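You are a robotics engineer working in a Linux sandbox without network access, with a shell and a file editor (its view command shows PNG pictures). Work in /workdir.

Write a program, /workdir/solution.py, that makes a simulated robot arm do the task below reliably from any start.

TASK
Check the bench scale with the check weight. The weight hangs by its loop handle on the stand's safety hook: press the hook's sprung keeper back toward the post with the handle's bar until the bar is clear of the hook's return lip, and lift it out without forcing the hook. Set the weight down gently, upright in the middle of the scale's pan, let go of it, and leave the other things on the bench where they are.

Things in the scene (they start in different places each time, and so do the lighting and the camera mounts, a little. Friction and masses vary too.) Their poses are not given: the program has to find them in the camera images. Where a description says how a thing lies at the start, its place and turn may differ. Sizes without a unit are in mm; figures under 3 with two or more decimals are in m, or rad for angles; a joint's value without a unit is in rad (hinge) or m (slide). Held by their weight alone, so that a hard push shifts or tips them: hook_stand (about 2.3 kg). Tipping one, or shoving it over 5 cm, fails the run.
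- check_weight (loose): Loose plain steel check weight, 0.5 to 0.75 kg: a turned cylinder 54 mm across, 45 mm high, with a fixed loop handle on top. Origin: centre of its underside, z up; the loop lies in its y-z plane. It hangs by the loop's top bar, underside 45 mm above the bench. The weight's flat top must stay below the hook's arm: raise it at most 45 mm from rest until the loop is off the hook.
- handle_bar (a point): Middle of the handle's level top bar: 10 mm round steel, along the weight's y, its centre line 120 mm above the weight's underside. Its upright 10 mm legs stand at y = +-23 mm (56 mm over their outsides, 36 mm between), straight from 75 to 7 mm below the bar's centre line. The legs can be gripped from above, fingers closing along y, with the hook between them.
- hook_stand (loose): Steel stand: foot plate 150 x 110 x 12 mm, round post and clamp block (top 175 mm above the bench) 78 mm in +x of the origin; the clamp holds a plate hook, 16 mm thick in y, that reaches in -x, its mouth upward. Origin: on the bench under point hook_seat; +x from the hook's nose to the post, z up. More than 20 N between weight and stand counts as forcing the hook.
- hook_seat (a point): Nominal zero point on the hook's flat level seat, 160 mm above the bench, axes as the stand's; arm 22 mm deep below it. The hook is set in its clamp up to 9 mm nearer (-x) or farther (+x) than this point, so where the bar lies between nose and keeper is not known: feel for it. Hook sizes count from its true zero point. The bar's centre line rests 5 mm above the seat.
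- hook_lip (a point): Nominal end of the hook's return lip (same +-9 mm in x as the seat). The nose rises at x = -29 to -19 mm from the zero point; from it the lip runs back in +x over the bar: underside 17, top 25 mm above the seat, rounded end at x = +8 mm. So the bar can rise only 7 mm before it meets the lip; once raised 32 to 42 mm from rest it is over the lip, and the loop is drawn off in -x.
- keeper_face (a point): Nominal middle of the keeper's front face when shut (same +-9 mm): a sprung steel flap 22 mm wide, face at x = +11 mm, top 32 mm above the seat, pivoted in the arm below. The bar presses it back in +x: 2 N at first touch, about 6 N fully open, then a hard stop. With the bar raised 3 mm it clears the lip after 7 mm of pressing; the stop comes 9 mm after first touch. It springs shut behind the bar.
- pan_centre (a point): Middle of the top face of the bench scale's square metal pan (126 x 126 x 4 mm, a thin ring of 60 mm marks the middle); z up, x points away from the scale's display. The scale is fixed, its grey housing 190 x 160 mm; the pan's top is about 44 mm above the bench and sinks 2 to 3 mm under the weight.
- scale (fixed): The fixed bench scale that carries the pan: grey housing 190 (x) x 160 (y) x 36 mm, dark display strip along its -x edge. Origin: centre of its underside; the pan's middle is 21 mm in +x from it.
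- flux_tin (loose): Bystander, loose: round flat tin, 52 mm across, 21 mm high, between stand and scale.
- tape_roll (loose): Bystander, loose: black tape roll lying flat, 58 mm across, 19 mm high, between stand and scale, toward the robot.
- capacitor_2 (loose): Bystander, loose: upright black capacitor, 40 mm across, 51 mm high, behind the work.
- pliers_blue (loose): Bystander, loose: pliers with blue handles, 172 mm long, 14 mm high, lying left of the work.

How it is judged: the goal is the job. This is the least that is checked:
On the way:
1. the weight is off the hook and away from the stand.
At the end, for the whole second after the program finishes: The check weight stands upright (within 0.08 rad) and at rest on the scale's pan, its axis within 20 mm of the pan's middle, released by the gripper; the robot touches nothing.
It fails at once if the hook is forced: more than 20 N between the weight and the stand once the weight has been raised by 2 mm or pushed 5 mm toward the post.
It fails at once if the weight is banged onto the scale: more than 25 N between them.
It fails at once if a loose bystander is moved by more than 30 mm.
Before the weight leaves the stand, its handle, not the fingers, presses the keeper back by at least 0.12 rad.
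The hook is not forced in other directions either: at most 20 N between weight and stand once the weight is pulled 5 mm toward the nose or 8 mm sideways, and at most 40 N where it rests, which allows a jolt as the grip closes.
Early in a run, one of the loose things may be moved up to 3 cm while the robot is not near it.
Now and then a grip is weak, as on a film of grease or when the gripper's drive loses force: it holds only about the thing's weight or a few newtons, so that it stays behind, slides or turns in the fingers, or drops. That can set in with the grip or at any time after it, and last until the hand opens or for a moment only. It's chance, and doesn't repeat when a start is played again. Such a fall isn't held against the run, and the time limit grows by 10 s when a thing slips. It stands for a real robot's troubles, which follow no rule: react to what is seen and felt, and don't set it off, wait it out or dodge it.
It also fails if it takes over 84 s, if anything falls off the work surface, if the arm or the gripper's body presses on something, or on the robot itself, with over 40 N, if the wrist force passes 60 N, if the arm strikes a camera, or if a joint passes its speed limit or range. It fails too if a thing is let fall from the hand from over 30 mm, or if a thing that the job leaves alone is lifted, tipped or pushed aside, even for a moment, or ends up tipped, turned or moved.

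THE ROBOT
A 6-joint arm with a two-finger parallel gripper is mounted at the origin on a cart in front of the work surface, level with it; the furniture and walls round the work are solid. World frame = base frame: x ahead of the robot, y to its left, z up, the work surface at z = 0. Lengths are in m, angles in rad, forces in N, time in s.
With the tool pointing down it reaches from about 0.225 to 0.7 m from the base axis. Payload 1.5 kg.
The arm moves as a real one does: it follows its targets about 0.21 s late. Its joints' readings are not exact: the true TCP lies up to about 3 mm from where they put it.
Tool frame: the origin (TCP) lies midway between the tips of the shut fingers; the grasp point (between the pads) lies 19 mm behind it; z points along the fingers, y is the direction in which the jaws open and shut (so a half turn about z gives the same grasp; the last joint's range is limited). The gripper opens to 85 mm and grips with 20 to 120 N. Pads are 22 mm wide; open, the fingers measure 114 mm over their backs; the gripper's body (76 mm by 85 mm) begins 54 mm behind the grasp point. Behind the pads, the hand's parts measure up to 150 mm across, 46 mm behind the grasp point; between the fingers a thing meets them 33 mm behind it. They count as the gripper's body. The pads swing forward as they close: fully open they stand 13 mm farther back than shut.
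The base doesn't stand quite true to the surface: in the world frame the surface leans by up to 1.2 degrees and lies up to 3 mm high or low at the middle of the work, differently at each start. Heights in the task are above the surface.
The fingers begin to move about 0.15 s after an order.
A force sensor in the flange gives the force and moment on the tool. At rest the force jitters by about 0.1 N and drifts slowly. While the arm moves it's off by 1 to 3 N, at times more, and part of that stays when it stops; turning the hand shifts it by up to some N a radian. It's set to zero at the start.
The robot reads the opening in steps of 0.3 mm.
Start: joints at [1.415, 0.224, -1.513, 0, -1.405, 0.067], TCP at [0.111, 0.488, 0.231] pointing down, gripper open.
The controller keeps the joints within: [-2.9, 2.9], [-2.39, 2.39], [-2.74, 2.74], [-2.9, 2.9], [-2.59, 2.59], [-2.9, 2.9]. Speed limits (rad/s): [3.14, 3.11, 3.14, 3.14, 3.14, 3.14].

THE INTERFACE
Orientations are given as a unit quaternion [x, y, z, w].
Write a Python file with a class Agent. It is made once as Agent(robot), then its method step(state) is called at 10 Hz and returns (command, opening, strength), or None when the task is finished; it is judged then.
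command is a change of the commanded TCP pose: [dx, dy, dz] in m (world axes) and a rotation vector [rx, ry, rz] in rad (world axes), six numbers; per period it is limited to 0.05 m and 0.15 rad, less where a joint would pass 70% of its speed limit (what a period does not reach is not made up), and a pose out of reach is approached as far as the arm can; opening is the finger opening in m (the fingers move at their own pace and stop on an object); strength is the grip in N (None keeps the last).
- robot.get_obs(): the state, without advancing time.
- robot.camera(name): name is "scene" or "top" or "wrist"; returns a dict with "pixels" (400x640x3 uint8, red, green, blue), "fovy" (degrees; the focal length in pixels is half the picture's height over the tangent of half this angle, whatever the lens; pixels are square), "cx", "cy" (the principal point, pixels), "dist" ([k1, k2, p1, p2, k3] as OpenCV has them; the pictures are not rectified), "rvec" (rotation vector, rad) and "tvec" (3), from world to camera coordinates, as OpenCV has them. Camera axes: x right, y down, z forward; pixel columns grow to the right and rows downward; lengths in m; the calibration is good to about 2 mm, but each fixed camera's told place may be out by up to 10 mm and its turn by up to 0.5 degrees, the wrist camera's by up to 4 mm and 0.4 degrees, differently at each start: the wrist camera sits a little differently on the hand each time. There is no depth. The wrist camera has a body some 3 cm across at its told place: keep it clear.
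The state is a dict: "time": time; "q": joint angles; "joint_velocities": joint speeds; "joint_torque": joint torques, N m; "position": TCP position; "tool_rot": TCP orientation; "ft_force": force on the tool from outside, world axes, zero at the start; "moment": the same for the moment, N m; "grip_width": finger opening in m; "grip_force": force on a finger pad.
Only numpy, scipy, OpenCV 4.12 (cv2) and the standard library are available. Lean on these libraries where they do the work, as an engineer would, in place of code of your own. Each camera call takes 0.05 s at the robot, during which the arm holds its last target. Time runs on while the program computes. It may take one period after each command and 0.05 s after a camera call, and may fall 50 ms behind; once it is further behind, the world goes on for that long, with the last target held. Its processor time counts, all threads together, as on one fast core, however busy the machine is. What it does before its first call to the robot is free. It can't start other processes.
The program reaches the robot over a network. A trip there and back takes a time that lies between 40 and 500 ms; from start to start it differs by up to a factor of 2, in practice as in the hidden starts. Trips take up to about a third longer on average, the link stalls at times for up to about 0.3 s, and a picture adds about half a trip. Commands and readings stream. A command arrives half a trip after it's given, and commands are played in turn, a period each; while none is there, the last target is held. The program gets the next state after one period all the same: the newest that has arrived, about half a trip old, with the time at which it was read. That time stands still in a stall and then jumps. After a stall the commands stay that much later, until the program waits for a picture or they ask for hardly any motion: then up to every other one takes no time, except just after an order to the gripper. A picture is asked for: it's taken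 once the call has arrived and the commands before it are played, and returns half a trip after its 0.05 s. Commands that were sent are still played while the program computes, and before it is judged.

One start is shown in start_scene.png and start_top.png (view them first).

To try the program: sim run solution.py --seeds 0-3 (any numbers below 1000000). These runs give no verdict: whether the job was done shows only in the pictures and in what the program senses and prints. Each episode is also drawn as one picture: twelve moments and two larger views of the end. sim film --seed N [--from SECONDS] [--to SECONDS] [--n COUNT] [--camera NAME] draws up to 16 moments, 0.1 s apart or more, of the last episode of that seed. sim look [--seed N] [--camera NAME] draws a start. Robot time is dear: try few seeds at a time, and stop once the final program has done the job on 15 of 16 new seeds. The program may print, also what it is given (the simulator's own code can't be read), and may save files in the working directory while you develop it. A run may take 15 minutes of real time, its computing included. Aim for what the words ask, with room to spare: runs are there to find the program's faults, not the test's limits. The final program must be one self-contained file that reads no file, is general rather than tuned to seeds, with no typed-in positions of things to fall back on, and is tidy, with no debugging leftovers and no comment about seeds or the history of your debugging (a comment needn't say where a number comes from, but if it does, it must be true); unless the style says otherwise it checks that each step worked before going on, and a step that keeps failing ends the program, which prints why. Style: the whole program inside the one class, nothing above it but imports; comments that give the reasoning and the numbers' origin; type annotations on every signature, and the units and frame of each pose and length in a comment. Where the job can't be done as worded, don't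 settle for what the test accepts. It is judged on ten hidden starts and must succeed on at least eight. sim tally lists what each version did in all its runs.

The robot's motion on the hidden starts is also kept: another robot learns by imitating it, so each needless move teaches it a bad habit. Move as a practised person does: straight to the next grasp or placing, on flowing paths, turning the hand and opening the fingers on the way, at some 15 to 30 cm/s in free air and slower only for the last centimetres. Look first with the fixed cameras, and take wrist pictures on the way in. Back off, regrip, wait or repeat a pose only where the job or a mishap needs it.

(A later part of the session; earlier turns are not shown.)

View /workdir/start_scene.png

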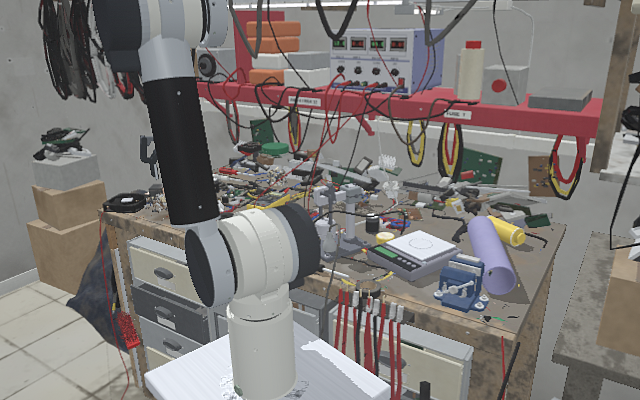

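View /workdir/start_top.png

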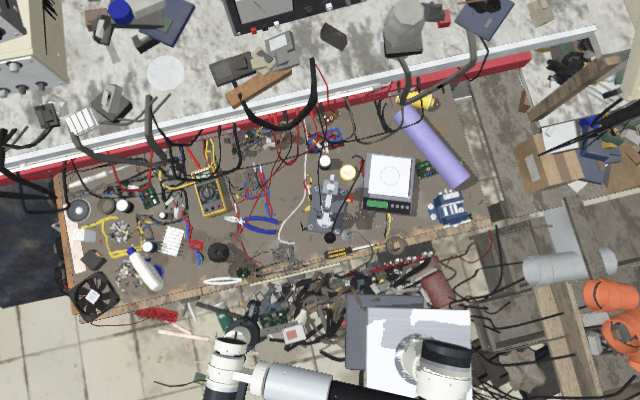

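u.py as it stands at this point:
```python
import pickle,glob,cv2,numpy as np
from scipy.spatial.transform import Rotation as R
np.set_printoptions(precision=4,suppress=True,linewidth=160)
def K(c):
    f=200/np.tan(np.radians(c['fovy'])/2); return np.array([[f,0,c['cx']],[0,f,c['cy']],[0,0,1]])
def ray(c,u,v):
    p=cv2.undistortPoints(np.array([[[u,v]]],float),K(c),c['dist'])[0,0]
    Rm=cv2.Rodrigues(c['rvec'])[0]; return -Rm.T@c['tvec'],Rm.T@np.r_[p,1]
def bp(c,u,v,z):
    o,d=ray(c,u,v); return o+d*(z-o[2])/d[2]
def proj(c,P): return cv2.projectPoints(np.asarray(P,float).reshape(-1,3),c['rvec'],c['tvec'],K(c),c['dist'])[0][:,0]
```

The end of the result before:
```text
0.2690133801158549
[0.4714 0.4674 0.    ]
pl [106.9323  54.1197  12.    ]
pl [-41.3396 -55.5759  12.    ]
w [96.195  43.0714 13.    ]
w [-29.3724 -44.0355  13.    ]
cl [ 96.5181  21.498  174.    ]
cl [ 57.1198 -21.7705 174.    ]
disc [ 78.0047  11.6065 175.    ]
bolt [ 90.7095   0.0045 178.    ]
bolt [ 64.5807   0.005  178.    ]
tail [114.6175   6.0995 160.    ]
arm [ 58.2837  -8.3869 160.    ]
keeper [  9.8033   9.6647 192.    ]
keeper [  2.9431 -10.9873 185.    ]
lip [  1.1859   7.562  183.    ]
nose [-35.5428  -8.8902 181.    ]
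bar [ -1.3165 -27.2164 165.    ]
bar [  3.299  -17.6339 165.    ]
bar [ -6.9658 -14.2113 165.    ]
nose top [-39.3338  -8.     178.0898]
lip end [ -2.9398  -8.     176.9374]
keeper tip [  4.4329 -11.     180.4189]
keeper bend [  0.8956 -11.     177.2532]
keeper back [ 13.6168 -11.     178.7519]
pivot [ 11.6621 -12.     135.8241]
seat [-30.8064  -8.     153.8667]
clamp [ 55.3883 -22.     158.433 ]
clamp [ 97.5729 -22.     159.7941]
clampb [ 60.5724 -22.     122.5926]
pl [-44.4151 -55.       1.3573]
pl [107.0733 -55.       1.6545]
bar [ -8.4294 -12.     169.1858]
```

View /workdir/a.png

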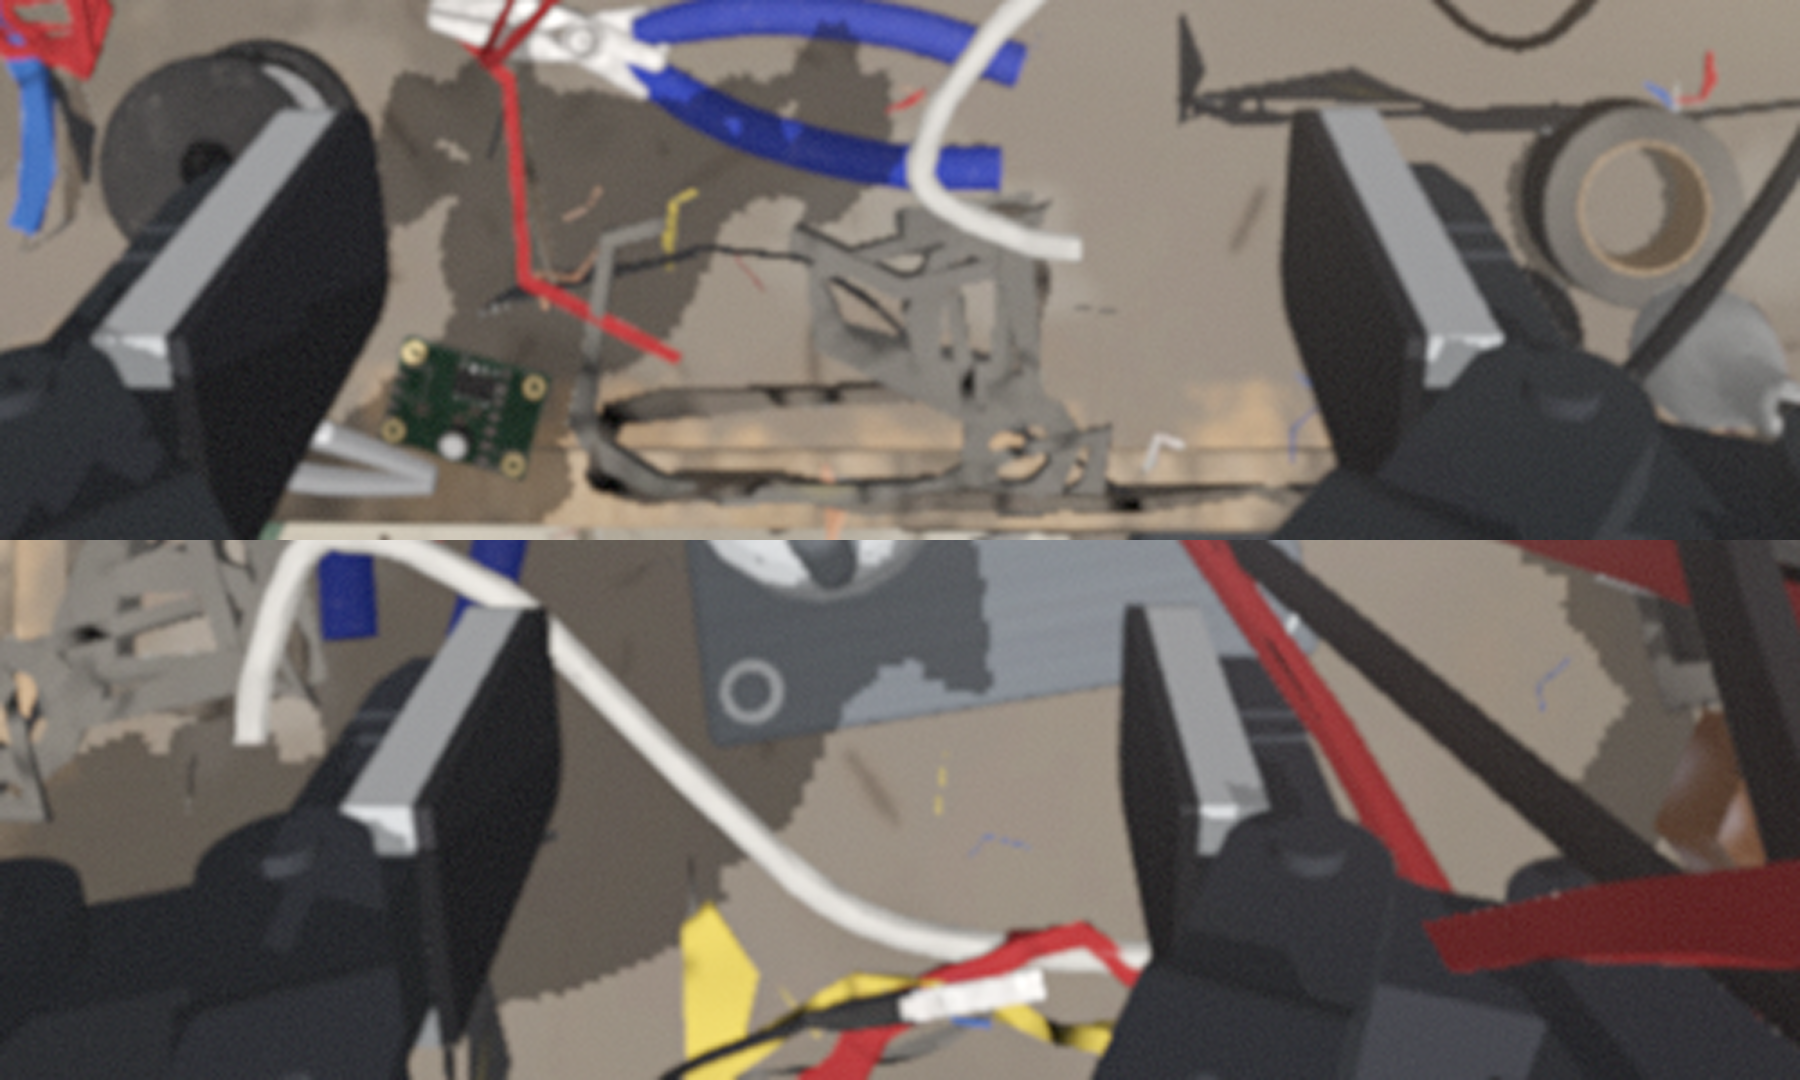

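```bash
cd /workdir; python3 - <<'E'
from u import *
v=pickle.load(open('d/views.pkl','rb'))
c0=pickle.load(open(sorted(glob.glob('d/cap_*.pkl'))[0],'rb'))
c=c0['wrist'];st=c0['st'];T=R.from_quat(st['tool_rot']).as_matrix()
for i,pts in ((0,[(278,116),(335,112),(98,340),(168,338),(1320,106),(1372,106),(1425,338),(1502,335),(386,290),(1284,280)]),(6,[(470,66),(520,66),(343,267),(416,267),(1143,66),(1190,66),(1198,267),(1268,267)])):
  for u,w in pts:
    o,d=ray(c,60+(u+.5)/3.6-.5,250+(w+.5)/3.6-.5);o=T.T@(o-st['position']);d=T.T@d
    print(i,1000*(o+d*(.011-o[0])/d[0]))
E
cat > vis.py <<'E'
from __future__ import annotations
from types import SimpleNamespace
from typing import Any, Callable, Iterator
import cv2
import numpy as np
from scipy.optimize import least_squares
from scipy.spatial.transform import Rotation

class Vis:
    ANY, LIGHT, BLUE = 0, 1, 2
    #VISION
    def _view(self, shot: dict, shift: np.ndarray | None = None) -> SimpleNamespace:
        height = shot["pixels"].shape[0]
        focal = height / 2 / np.tan(np.radians(shot["fovy"]) / 2)
        matrix = np.array([[focal, 0, shot["cx"]], [0, focal, shot["cy"]], [0, 0, 1]])
        pixels = cv2.undistort(shot["pixels"], matrix, np.asarray(shot["dist"], float))
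        log = np.log(pixels.astype(np.float32) + 25)
        tone = np.dstack([log.mean(axis=2), 2 * (log[..., 2] - log[..., 0])])
        rot = cv2.Rodrigues(np.asarray(shot["rvec"], float))[0]
        return SimpleNamespace(pixels=pixels, tone=tone, focal=focal, centre=matrix[:2, 2], rot=rot,
                               eye=-rot.T @ np.ravel(shot["tvec"]), fields={})

    def _fields(self, view, blur):
        if blur not in view.fields:
            soft = cv2.GaussianBlur(view.tone, (0, 0), 0.7)
            gx, gy = (cv2.Sobel(soft, -1, *d, scale=1 / 8) for d in ((1, 0), (0, 1)))
            power = gx * gx + gy * gy
            total = power[..., 0] + power[..., 1] + 0.03 ** 2
            a, b = gx * gx - gy * gy, 2 * gx * gy
            fields = [cv2.merge([(a[..., 0] + a[..., 1]) / total, (b[..., 0] + b[..., 1]) / total])]
            for c in (0, 1):
                size = np.sqrt(power[..., c] + 0.03 ** 2)
                fields.append(cv2.merge([gx[..., c] / size, gy[..., c] / size]))
            view.fields[blur] = [cv2.GaussianBlur(f, (0, 0), blur) for f in fields]
        return view.fields[blur]

    @staticmethod
    def _project(view, points):
        local = (points - view.eye) @ view.rot.T
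        return view.focal * local[..., :2] / local[..., 2:] + view.centre

    @staticmethod
    def _line(a, b, kind, radius=0.0, step=3.0):
        a, b = np.array(a, float), np.array(b, float)
        length = np.linalg.norm(b - a)
        count = max(1, round(length / step))
        at = a + (np.arange(count)[:, None] + 0.5) / count * (b - a)
        return np.hstack([at / 1000, np.tile([*(b - a) / length, radius / 1000, kind], (count, 1))])

    def _rectangle(self, x0, x1, half, z, kind, radius=0.0, step=3.0):
        x0, x1, half, z = x0 + radius, x1 - radius, half - radius, z - radius
        c = [(x0, -half, z), (x1, -half, z), (x1, half, z), (x0, half, z)]
        return np.vstack([self._line(c[i - 1], c[i], kind, radius, step) for i in range(4)])

    @staticmethod
    def _circle(x, y, z, radius, kind, count, sense=1):
        t = (np.arange(count) + 0.5) * 2 * np.pi / count
        o = np.ones(count)
        return np.c_[(x + radius * np.cos(t)) / 1000, (y + radius * np.sin(t)) / 1000, o * z / 1000,
                     -sense * np.sin(t), sense * np.cos(t), 0 * o, 0 * o, kind * o]

    def _rod(self, a, b, radius, step):
        return np.vstack([self._line(a, b, self.ANY, radius, step), self._line(b, a, self.ANY, radius, step)])

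    def _build_models(self):
        A, L, B = self.ANY, self.LIGHT, self.BLUE
        washers = [self._circle(x, y, 13.5, r, L, 8, s) for x in (-30, 96) for y in (-43, 43) for r, s in ((7.5, 1), (4.5, -1))]
        self.stand = np.vstack([self._rectangle(-42, 108, 55, 12, B, 1.5, 5), *washers,
            self._rectangle(58, 98, 22, 175, A, 3, 3), self._circle(78, 0, 175.5, 12, L, 24)[[2,3,4,5,6,7,8,9,14,15,16,17,18,19,20,21]],
            self._circle(65, 0, 178, 4, L, 8, -1), self._circle(91, 0, 178, 4, L, 8, -1)])
        self.hook = np.vstack([
            self._line((24, -8, 160), (64, -8, 160), L), self._line((64, 8, 160), (24, 8, 160), L),
            self._line((-26, -8, 185), (5, -8, 185), A), self._line((5, 8, 185), (-26, 8, 185), A),
            self._line((-25, 8, 181), (-25, -8, 181), A, 4, 1.5), self._line((4, -8, 181), (4, 8, 181), L, 4, 2),
            self._line((121, -8, 160), (121, 8, 160), A, 0, 2),
            self._line((16.5, 10, 192), (16.5, -10, 192), A, 0, 4)])
        bend = [(0, 16 + 7 * np.sin(t), 113 + 7 * np.cos(t)) for t in np.linspace(0, np.pi / 2, 5)]
        half = [self._rod((0, 0, 120), bend[0], 5, 1.5), self._rod(bend[-1], (0, 23, 48), 5, 5)]
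        half += [self._line(b, a, A, 5, 1.5) for a, b in zip(bend, bend[1:])]
        half += [self._line(a, b, A, 5, 1.5) for a, b in zip(bend, bend[1:])]
        half = np.vstack(half)
        self.weight = np.vstack([half, half * [1, -1, 1, 1, -1, 1, 1, 1], self._circle(0, 0, 43.5, 27, A, 36)])
        self.scale = np.vstack([self._rectangle(-63, 63, 63, 44, L, 0, 6), self._circle(0, 0, 44, 30, A, 24)])
        self.scale = np.vstack([self.scale, self._rectangle(-116, 74, 80, 36, A, 2, 16)])

    @staticmethod
    def _placed(edges, origin, rot):
        return np.hstack([edges[:, :3] @ rot.T + origin, edges[:, 3:6] @ rot.T, edges[:, 6:]])

    def _outline(self, view, edges):
        out = np.cross(edges[:, 3:6], view.eye - edges[:, :3])
        out /= np.linalg.norm(out, axis=1, keepdims=True)
        return edges[:, :3] + out * edges[:, 6:7], out

    def _normals(self, view, edges):
        points, _ = self._outline(view, edges)
        uv = self._project(view, points)
        along = self._project(view, points + 1e-4 * edges[:, 3:6]) - uv
        along /= np.linalg.norm(along, axis=1, keepdims=True) + 1e-12
        return points, uv, np.c_[along[:, 1], -along[:, 0]]   # inward

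    def _scores(self, view, edges, shifts, blur):
        points, _, n = self._normals(view, edges)
        base = ((points - view.eye) @ view.rot.T).astype(np.float32)
        move = (shifts @ view.rot.T).astype(np.float32)
        total = np.zeros(len(shifts))
        for kind, field in enumerate(self._fields(view, blur)):
            own = edges[:, 7] == kind
            if not own.any():
                continue
            scale = np.float32(view.focal) / (move[:, 2:] + base[own, 2])
            u, v = ((move[:, i:i + 1] + base[own, i]) * scale + np.float32(view.centre[i]) for i in (0, 1))
            nx, ny = n[own].T
            want = np.c_[nx * nx - ny * ny, 2 * nx * ny] if kind == self.ANY else n[own]
            total += cv2.remap(field, u, v, cv2.INTER_NEAREST).reshape(len(shifts), -1) @ want.astype(np.float32).ravel()
        return total / len(edges)
E
cat > t1.py <<'E'
from u import *
from vis import *
import time,sys
V=Vis();V._build_models()
c=dict(pickle.load(open(sorted(glob.glob('d/cap_*.pkl'))[0],'rb'))['top'])
g=np.stack(np.meshgrid(np.arange(.2,.76,.006),np.arange(-.4,.76,.006),[0]),-1).reshape(-1,3);r=np.hypot(g[:,0],g[:,1]);g=g[(r>.3)&(r<.75)];print(len(g))
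st=np.vstack([V.stand[:104:2],V.stand[104:168][(np.arange(64)%16<8)][::2],V.stand[168:228:2],V.hook[:46:2]])
ims=[]
for i in range(2,18):
    c['pixels']=cv2.imread(f'pics/look_{i}.png')[...,::-1].copy()
    t=time.time();v=V._view(c);im=cv2.resize(v.pixels,None,fx=2,fy=2)
    for m in (st,V.scale[::2]):
        yaws=np.arange(-.75,.76,.125)
        S=np.array([V._scores(v,V._placed(m,np.array([.5,.25,0]),R.from_euler('z',y).as_matrix()),g-[.5,.25,0],.8) for y in yaws])
        a,b=np.unravel_index(S.argmax(),S.shape); far=np.linalg.norm(g-g[b],axis=1)>.03
        print(i,len(m),g[b],yaws[a],S.max().round(2),S[:,far].max().round(2),round(time.time()-t,2))
        for p in V._project(v,V._placed(m,g[b],R.from_euler('z',yaws[a]).as_matrix())[:,:3]): cv2.circle(im,tuple(int(x) for x in p*2+1),1,(255,0,255),-1)
    ims.append(im[220:560,460:940,::-1])
cv2.imwrite('a.png',np.vstack([np.hstack(ims[i*4:i*4+4]) for i in range(4)]))
E
OMP_NUM_THREADS=1 python3 t1.py
```

View /workdir/a.png

```text
0 [ 11.     -51.8592 -22.1191]
0 [ 11.     -47.0753 -21.3419]
0 [ 11.     -51.4618 -54.1066]
0 [ 11.     -46.7098 -53.7932]
0 [ 11.      40.0837 -20.2836]
0 [ 11.      44.7078 -20.3295]
0 [ 11.      39.5668 -53.6494]
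0 [ 11.      44.9709 -53.3967]
0 [ 11.     -33.5177 -47.9734]
0 [ 11.      31.3257 -46.7143]
6 [ 11.     -37.6588 -12.292 ]
6 [ 11.     -32.9534 -12.2709]
6 [ 11.    -37.681 -45.128]
6 [ 11.     -32.2664 -45.0687]
6 [ 11.      25.3449 -12.33  ]
6 [ 11.      29.7387 -12.3584]
6 [ 11.      25.339  -45.0151]
6 [ 11.      30.4915 -45.0612]
13089
2 121 [0.488 0.344 0.   ] 0.0 0.41 0.3 0.1
2 76 [0.494 0.062 0.   ] -0.125 0.59 0.35 0.14
3 121 [0.5  0.14 0.  ] -0.25 0.51 0.27 0.09
3 76 [0.428 0.374 0.   ] -0.125 0.57 0.35 0.14
4 121 [0.452 0.086 0.   ] 0.25 0.47 0.32 0.09
4 76 [0.428 0.368 0.   ] 0.125 0.48 0.35 0.13
5 121 [0.482 0.296 0.   ] 0.0 0.58 0.31 0.08
5 76 [0.506 0.098 0.   ] 0.0 0.64 0.33 0.13
6 121 [0.506 0.368 0.   ] -0.125 0.49 0.29 0.09
6 76 [0.536 0.134 0.   ] 0.25 0.69 0.37 0.13
7 121 [0.47 0.17 0.  ] 0.25 0.53 0.29 0.09
7 76 [0.458 0.374 0.   ] 0.0 0.49 0.43 0.15
8 121 [0.44  0.446 0.   ] -0.25 0.45 0.3 0.11
8 76 [0.512 0.086 0.   ] 0.0 0.56 0.34 0.17
9 121 [0.398 0.458 0.   ] -0.25 0.5 0.26 0.11
9 76 [0.542 0.116 0.   ] 0.125 0.61 0.37 0.16
10 121 [0.38  0.086 0.   ] 0.125 0.54 0.36 0.09
10 76 [0.44  0.374 0.   ] -0.125 0.68 0.38 0.15
11 121 [0.476 0.404 0.   ] -0.25 0.41 0.32 0.1
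11 76 [0.518 0.122 0.   ] -0.125 0.66 0.36 0.16
12 121 [0.392 0.356 0.   ] 0.0 0.54 0.3 0.1
12 76 [0.524 0.092 0.   ] 0.0 0.65 0.37 0.16
13 121 [0.398 0.44  0.   ] 0.25 0.43 0.28 0.11
13 76 [0.512 0.074 0.   ] 0.25 0.64 0.35 0.17
14 121 [0.41 0.14 0.  ] -0.25 0.54 0.36 0.1
14 76 [0.47  0.398 0.   ] 0.0 0.56 0.39 0.15
15 121 [0.56  0.128 0.   ] 0.25 0.47 0.29 0.1
15 76 [0.476 0.386 0.   ] 0.125 0.57 0.4 0.15
16 121 [0.476 0.128 0.   ] -0.125 0.55 0.3 0.1
16 76 [0.452 0.362 0.   ] 0.125 0.56 0.34 0.15
17 121 [0.38  0.344 0.   ] -0.25 0.46 0.28 0.1
17 76 [0.506 0.092 0.   ] 0.125 0.69 0.36 0.15
```

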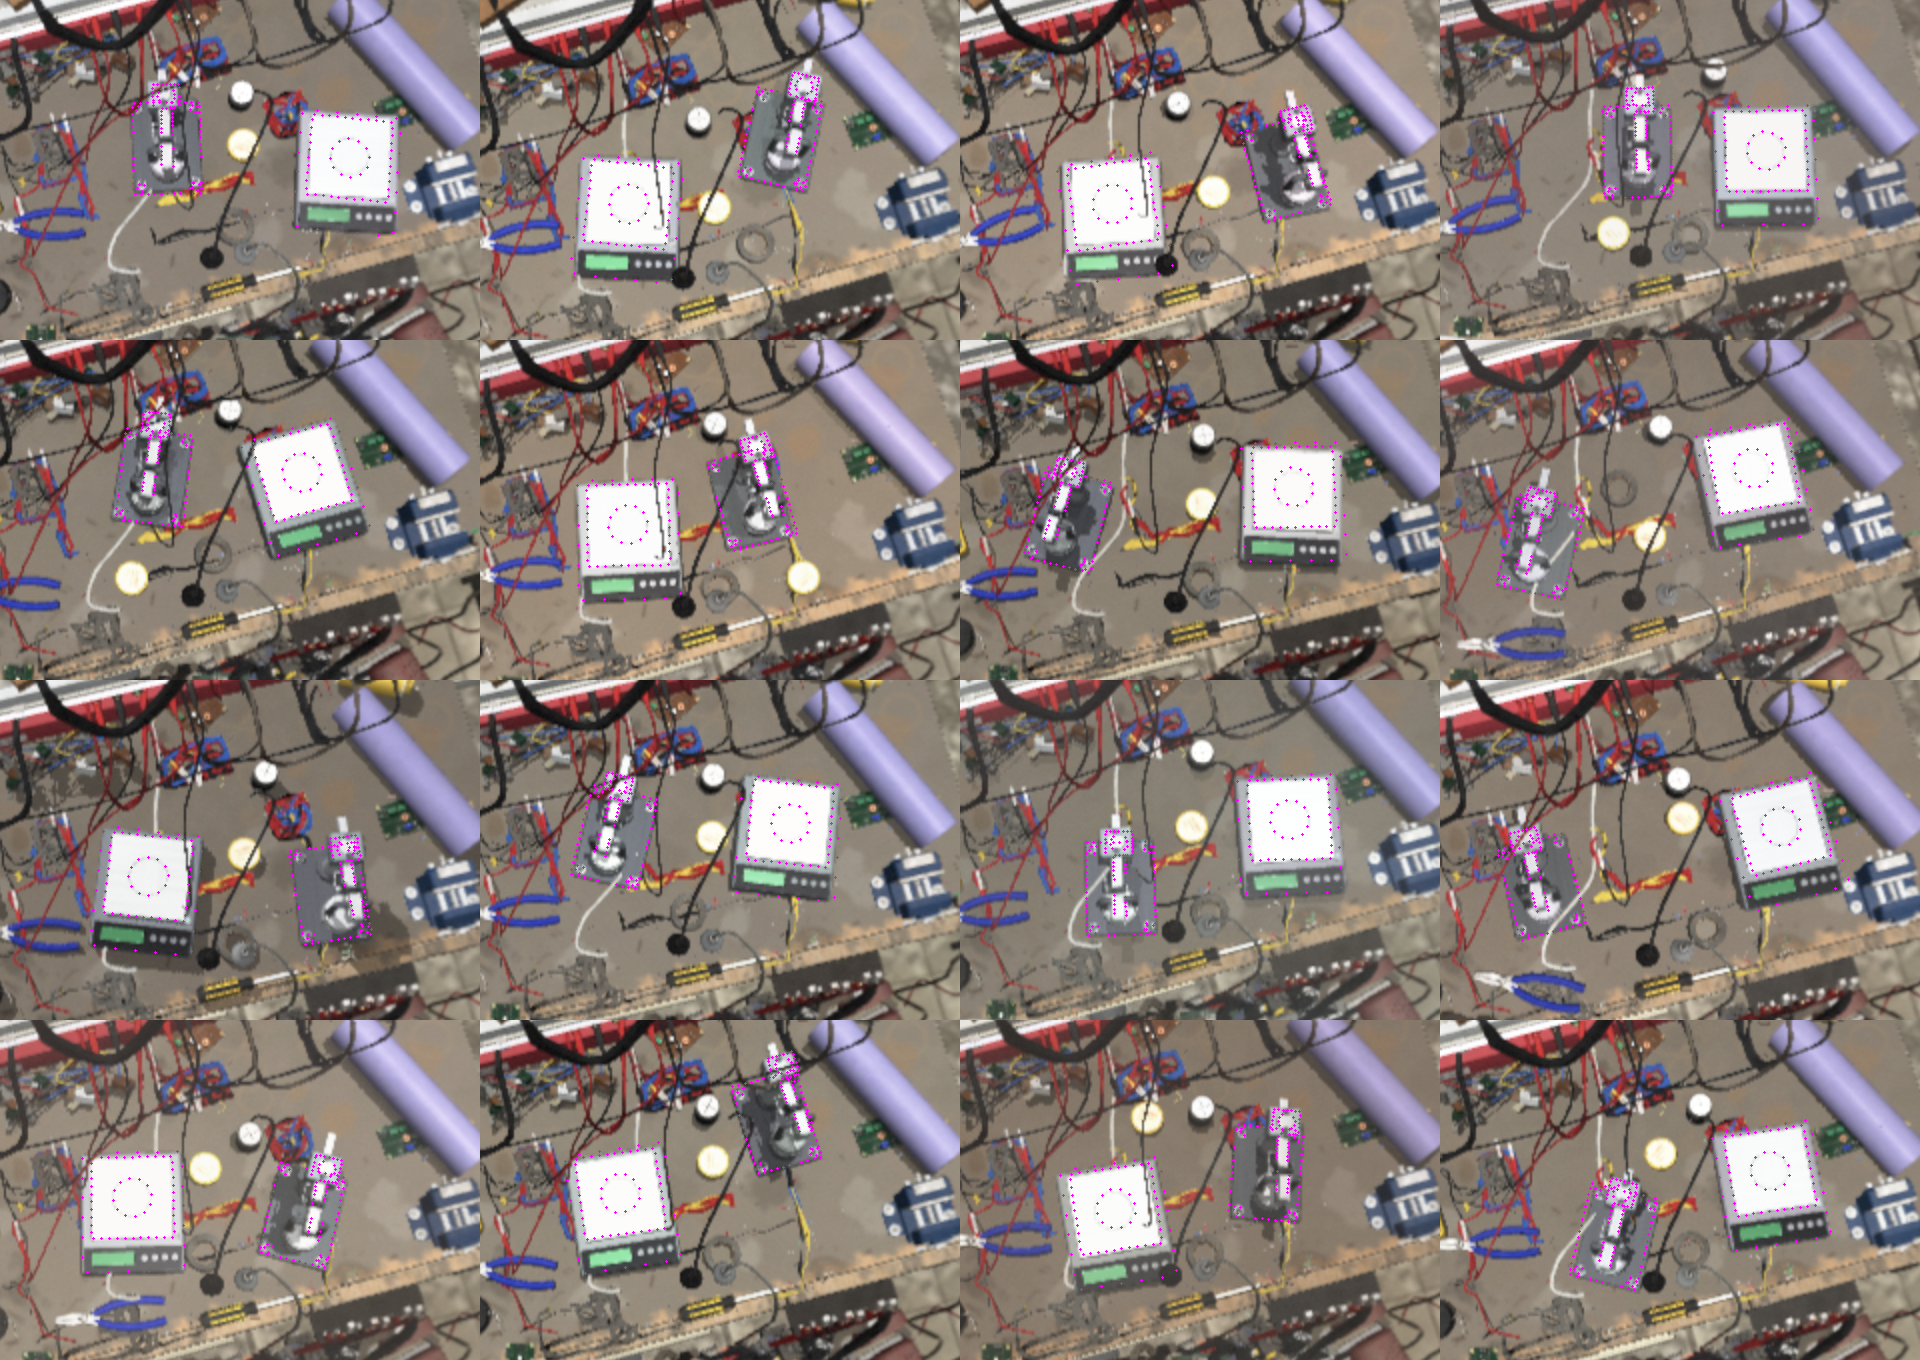

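```bash
cd /workdir; cat vis.py > cap3.py; cat >> cap3.py <<'E'
import pickle
R=Rotation
class Agent(Vis):
    def __init__(s, robot):
        s.r=robot; s.g=None; s._build_models()
    def go(s,p,r,w=0.085,wait=0):
        dp=np.array(p)-s.p; dr=(r*s.R.inv()).as_rotvec()
        n=int(max(np.linalg.norm(dp)/0.018,np.linalg.norm(dr)/0.07,5))+1
        u=np.diff((1-np.cos(np.linspace(0,np.pi,n+1)))/2)
        for k in u: yield np.r_[dp*k,dr*k],w,None
        s.p=np.array(p);s.R=r
        for k in range(wait): yield np.zeros(6),w,None
    def run(V):
        s=V
        out={'st0':s.st,'top':s.r.camera('top'),'w0':s.r.camera('wrist')}
        g=np.stack(np.meshgrid(np.arange(.2,.76,.006),np.arange(-.4,.76,.006),[0]),-1).reshape(-1,3);r=np.hypot(g[:,0],g[:,1]);g=g[(r>.3)&(r<.75)]
        st=np.vstack([V.stand[:104:2],V.stand[104:168][(np.arange(64)%16<8)][::2],V.stand[168:228:2],V.hook[:46:2]])
        v=V._view(out['top']);res=[]
        for m in (st,V.scale[::2]):
            yaws=np.arange(-.75,.76,.125)
            S=np.array([V._scores(v,V._placed(m,np.array([.5,.25,0]),R.from_euler('z',y).as_matrix()),g-[.5,.25,0],.8) for y in yaws])
            a,b=np.unravel_index(S.argmax(),S.shape);res.append((g[b],yaws[a]))
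        out['res']=res;print(res)
        o,yaw=res[0];Z=R.from_euler('z',yaw)
        r=Z*R.from_euler('y',-.2)*R.from_euler('x',np.pi)
        for n,p,w in (('a',o+Z.apply([-.035,0,.275]),0),('a2',o+Z.apply([-.035,0,.275]),2),('b',o+Z.apply([-.01,0,.21]),0),('c',res[1][0]+[0,0,.22],0)):
            yield from s.go(p,r,wait=w)
            out[n]=s.r.camera('wrist');out[n]['st']=s.r.get_obs();print(s.st['time'],s.p-out[n]['st']['position'],out[n]['st']['q'].round(2))
        n='%05d'%(abs(out['top']['tvec'][0])*1e7%1e5);print(n)
        pickle.dump(out,open(f'/workdir/d/app_{n}.pkl','wb'))
    def step(s, st):
        s.st=st
        if s.g is None:
            s.p=st['position'].copy(); s.R=R.from_quat(st['tool_rot']); s.g=s.run()
        return next(s.g,None)
E
sim run cap3.py --seeds 0-7; python3 - <<'E'
from u import *
D=[pickle.load(open(f,'rb')) for f in sorted(glob.glob('d/app_*'))]
cv2.imwrite('a.png',np.vstack([np.hstack([d[k]['pixels'][:,80:560] for d in D[i:i+4]]) for i in (0,4) for k in 'ab'])[...,::-1])
E
```

View /workdir/a.png

```text
seed 0: ran (9.87 s, 0.24 s of it while the program computed)
  peaks (forces smoothed over 0.04 s; joint_speed as a share of its limit): {'wrist_N': 0.96, 'joint_speed': 0.26}
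  printed:
    [(array([0.35 , 0.422, 0.   ]), np.float64(-0.125)), (array([0.53 , 0.104, 0.   ]), np.float64(0.0))]
    3.1833 [ 0.00125478 -0.00103381 -0.00159968] [ 1.11  0.22 -1.45 -0.19 -1.41  1.25]
    4.425 [-6.53586890e-05 -2.61848650e-04 -5.59700439e-04] [ 1.11  0.22 -1.45 -0.19 -1.41  1.26]
    5.4667 [ 0.0011971  -0.00013427 -0.00416788] [ 1.06  0.27 -1.53 -0.2  -1.27  1.24]
    8.0083 [ 0.00165115 -0.00144767 -0.00043483] [ 0.31  0.18 -1.62 -0.09 -1.16  0.46]
    25147
seed 1: ran (8.52 s, 0.21 s of it while the program computed)
  peaks (forces smoothed over 0.04 s; joint_speed as a share of its limit): {'wrist_N': 0.94, 'joint_speed': 0.17}
  printed:
    [(array([0.464, 0.476, 0.   ]), np.float64(0.25)), (array([0.536, 0.122, 0.   ]), np.float64(0.0))]
    2.4917 [ 0.00357394 -0.00102232 -0.00233383] [ 0.95  0.45 -1.15 -0.13 -1.39  0.69]
    3.575 [-8.94222163e-05 -2.62092138e-04 -5.71165629e-04] [ 0.94  0.46 -1.14 -0.13 -1.39  0.7 ]
    4.4667 [ 0.00220049  0.00073678 -0.00622347] [ 0.92  0.53 -1.18 -0.13 -1.28  0.7 ]
    6.85 [ 4.75316442e-04 -3.22115492e-03 -6.95381929e-05] [ 0.3   0.2  -1.58 -0.01 -1.16  0.05]
    92788
seed 2: ran (9.68 s, 0.18 s of it while the program computed)
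  peaks (forces smoothed over 0.04 s; joint_speed as a share of its limit): {'wrist_N': 0.92, 'joint_speed': 0.19}
  printed:
    [(array([0.566, 0.134, 0.   ]), np.float64(-0.125)), (array([0.488, 0.38 , 0.   ]), np.float64(0.0))]
    3.9083 [ 0.00139001 -0.00152263 -0.00028639] [ 0.37  0.19 -1.48 -0.1  -1.3   0.51]
    5.075 [-0.00027022 -0.00034298 -0.00059959] [ 0.37  0.19 -1.47 -0.1  -1.3   0.51]
    6.0417 [ 0.00160271 -0.00039249 -0.0042856 ] [ 0.35  0.28 -1.52 -0.1  -1.17  0.5 ]
    7.9167 [-0.0009589   0.00332736  0.00049018] [ 0.79  0.44 -1.29 -0.17 -1.29  0.95]
    66172
seed 3: ran (9.16 s, 0.24 s of it while the program computed)
  peaks (forces smoothed over 0.04 s; joint_speed as a share of its limit): {'wrist_N': 0.93, 'joint_speed': 0.17}
  printed:
    [(array([0.506, 0.344, 0.   ]), np.float64(0.0)), (array([0.518, 0.05 , 0.   ]), np.float64(-0.125))]
    3.1 [ 0.00226643 -0.00126312 -0.00028744] [ 0.76  0.31 -1.34 -0.14 -1.35  0.77]
    4.2833 [-6.53023852e-05 -2.65623954e-04 -5.77789395e-04] [ 0.76  0.31 -1.33 -0.14 -1.35  0.78]
    5.2667 [ 0.00156225  0.00014353 -0.00418467] [ 0.73  0.38 -1.38 -0.14 -1.23  0.77]
    7.3583 [ 0.00014409 -0.0026388  -0.00052731] [ 0.19  0.12 -1.68 -0.04 -1.15  0.2 ]
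    32618
seed 4: ran (9.03 s, 0.18 s of it while the program computed)
  peaks (forces smoothed over 0.04 s; joint_speed as a share of its limit): {'wrist_N': 0.91, 'joint_speed': 0.19}
  printed:
    [(array([0.536, 0.128, 0.   ]), np.float64(-0.25)), (array([0.47 , 0.362, 0.   ]), np.float64(-0.125))]
    3.6917 [ 0.0020186  -0.00182389 -0.0001636 ] [ 0.41  0.12 -1.56 -0.13 -1.31  0.67]
    4.7833 [-7.15431758e-05 -2.49526494e-04 -5.65874974e-04] [ 0.4   0.12 -1.55 -0.13 -1.31  0.67]
    5.675 [ 0.00166624 -0.0007892  -0.00651146] [ 0.37  0.2  -1.6  -0.13 -1.18  0.66]
    7.3667 [-0.00126916  0.00463859  0.0006291 ] [ 0.79  0.39 -1.37 -0.18 -1.29  1.09]
    85939
seed 5: ran (9.27 s, 0.21 s of it while the program computed)
  peaks (forces smoothed over 0.04 s; joint_speed as a share of its limit): {'wrist_N': 0.92, 'joint_speed': 0.22}
  printed:
    [(array([0.476, 0.074, 0.   ]), np.float64(0.125)), (array([0.458, 0.362, 0.   ]), np.float64(0.0))]
    3.6917 [ 0.00217051 -0.00183189 -0.00014754] [ 0.25 -0.12 -1.78 -0.03 -1.28  0.13]
    4.7667 [-7.55195277e-05 -2.57811092e-04 -5.66727268e-04] [ 0.25 -0.11 -1.78 -0.03 -1.28  0.13]
    5.6417 [ 1.47524157e-03 -8.14599628e-05 -7.72148511e-03] [ 0.24 -0.02 -1.83 -0.03 -1.13  0.13]
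    7.6167 [-0.00010513  0.00376198  0.00079964] [ 0.78  0.31 -1.46 -0.13 -1.21  0.7 ]
    73084
seed 6: ran (8.24 s, 0.19 s of it while the program computed)
  peaks (forces smoothed over 0.04 s; joint_speed as a share of its limit): {'wrist_N': 0.9, 'joint_speed': 0.17}
  printed:
    [(array([0.5  , 0.284, 0.   ]), np.float64(0.0)), (array([0.536, 0.086, 0.   ]), np.float64(0.0))]
    3.0167 [ 3.05719554e-03 -1.59478072e-03 -3.36609302e-05] [ 0.69  0.19 -1.48 -0.13 -1.32  0.7 ]
    4.125 [-8.35741921e-05 -2.57972040e-04 -5.63158711e-04] [ 0.68  0.19 -1.47 -0.13 -1.32  0.7 ]
    5.0417 [ 2.04584497e-03 -7.01024016e-05 -5.82034917e-03] [ 0.65  0.27 -1.52 -0.13 -1.19  0.69]
    6.55 [ 0.00199917 -0.00415054  0.00205218] [ 0.26  0.19 -1.61 -0.06 -1.16  0.28]
    77839
seed 7: ran (8.62 s, 0.16 s of it while the program computed)
  peaks (forces smoothed over 0.04 s; joint_speed as a share of its limit): {'wrist_N': 0.94, 'joint_speed': 0.17}
  printed:
    [(array([0.518, 0.344, 0.   ]), np.float64(-0.125)), (array([0.548, 0.11 , 0.   ]), np.float64(0.25))]
    3.05 [ 0.00245946 -0.00107724 -0.00054231] [ 0.76  0.36 -1.28 -0.16 -1.38  0.9 ]
    4.1917 [-6.13387321e-05 -2.67530390e-04 -5.72801134e-04] [ 0.76  0.36 -1.27 -0.16 -1.39  0.9 ]
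    5.1333 [ 1.84759720e-03 -6.42304261e-05 -4.94193683e-03] [ 0.73  0.43 -1.33 -0.16 -1.26  0.89]
    6.875 [ 0.00044348 -0.00347185 -0.00044012] [ 0.31  0.24 -1.55 -0.09 -1.18  0.47]
    13304
seed 0 drawn, picture: /workdir/pics/film_12_0.png
seed 1 drawn, picture: /workdir/pics/film_12_1.png
seed 2 drawn, picture: /workdir/pics/film_12_2.png
seed 3 drawn, picture: /workdir/pics/film_12_3.png
seed 4 drawn, picture: /workdir/pics/film_12_4.png
seed 5 drawn, picture: /workdir/pics/film_12_5.png
seed 6 drawn, picture: /workdir/pics/film_12_6.png
seed 7 drawn, picture: /workdir/pics/film_12_7.png
8 run
```

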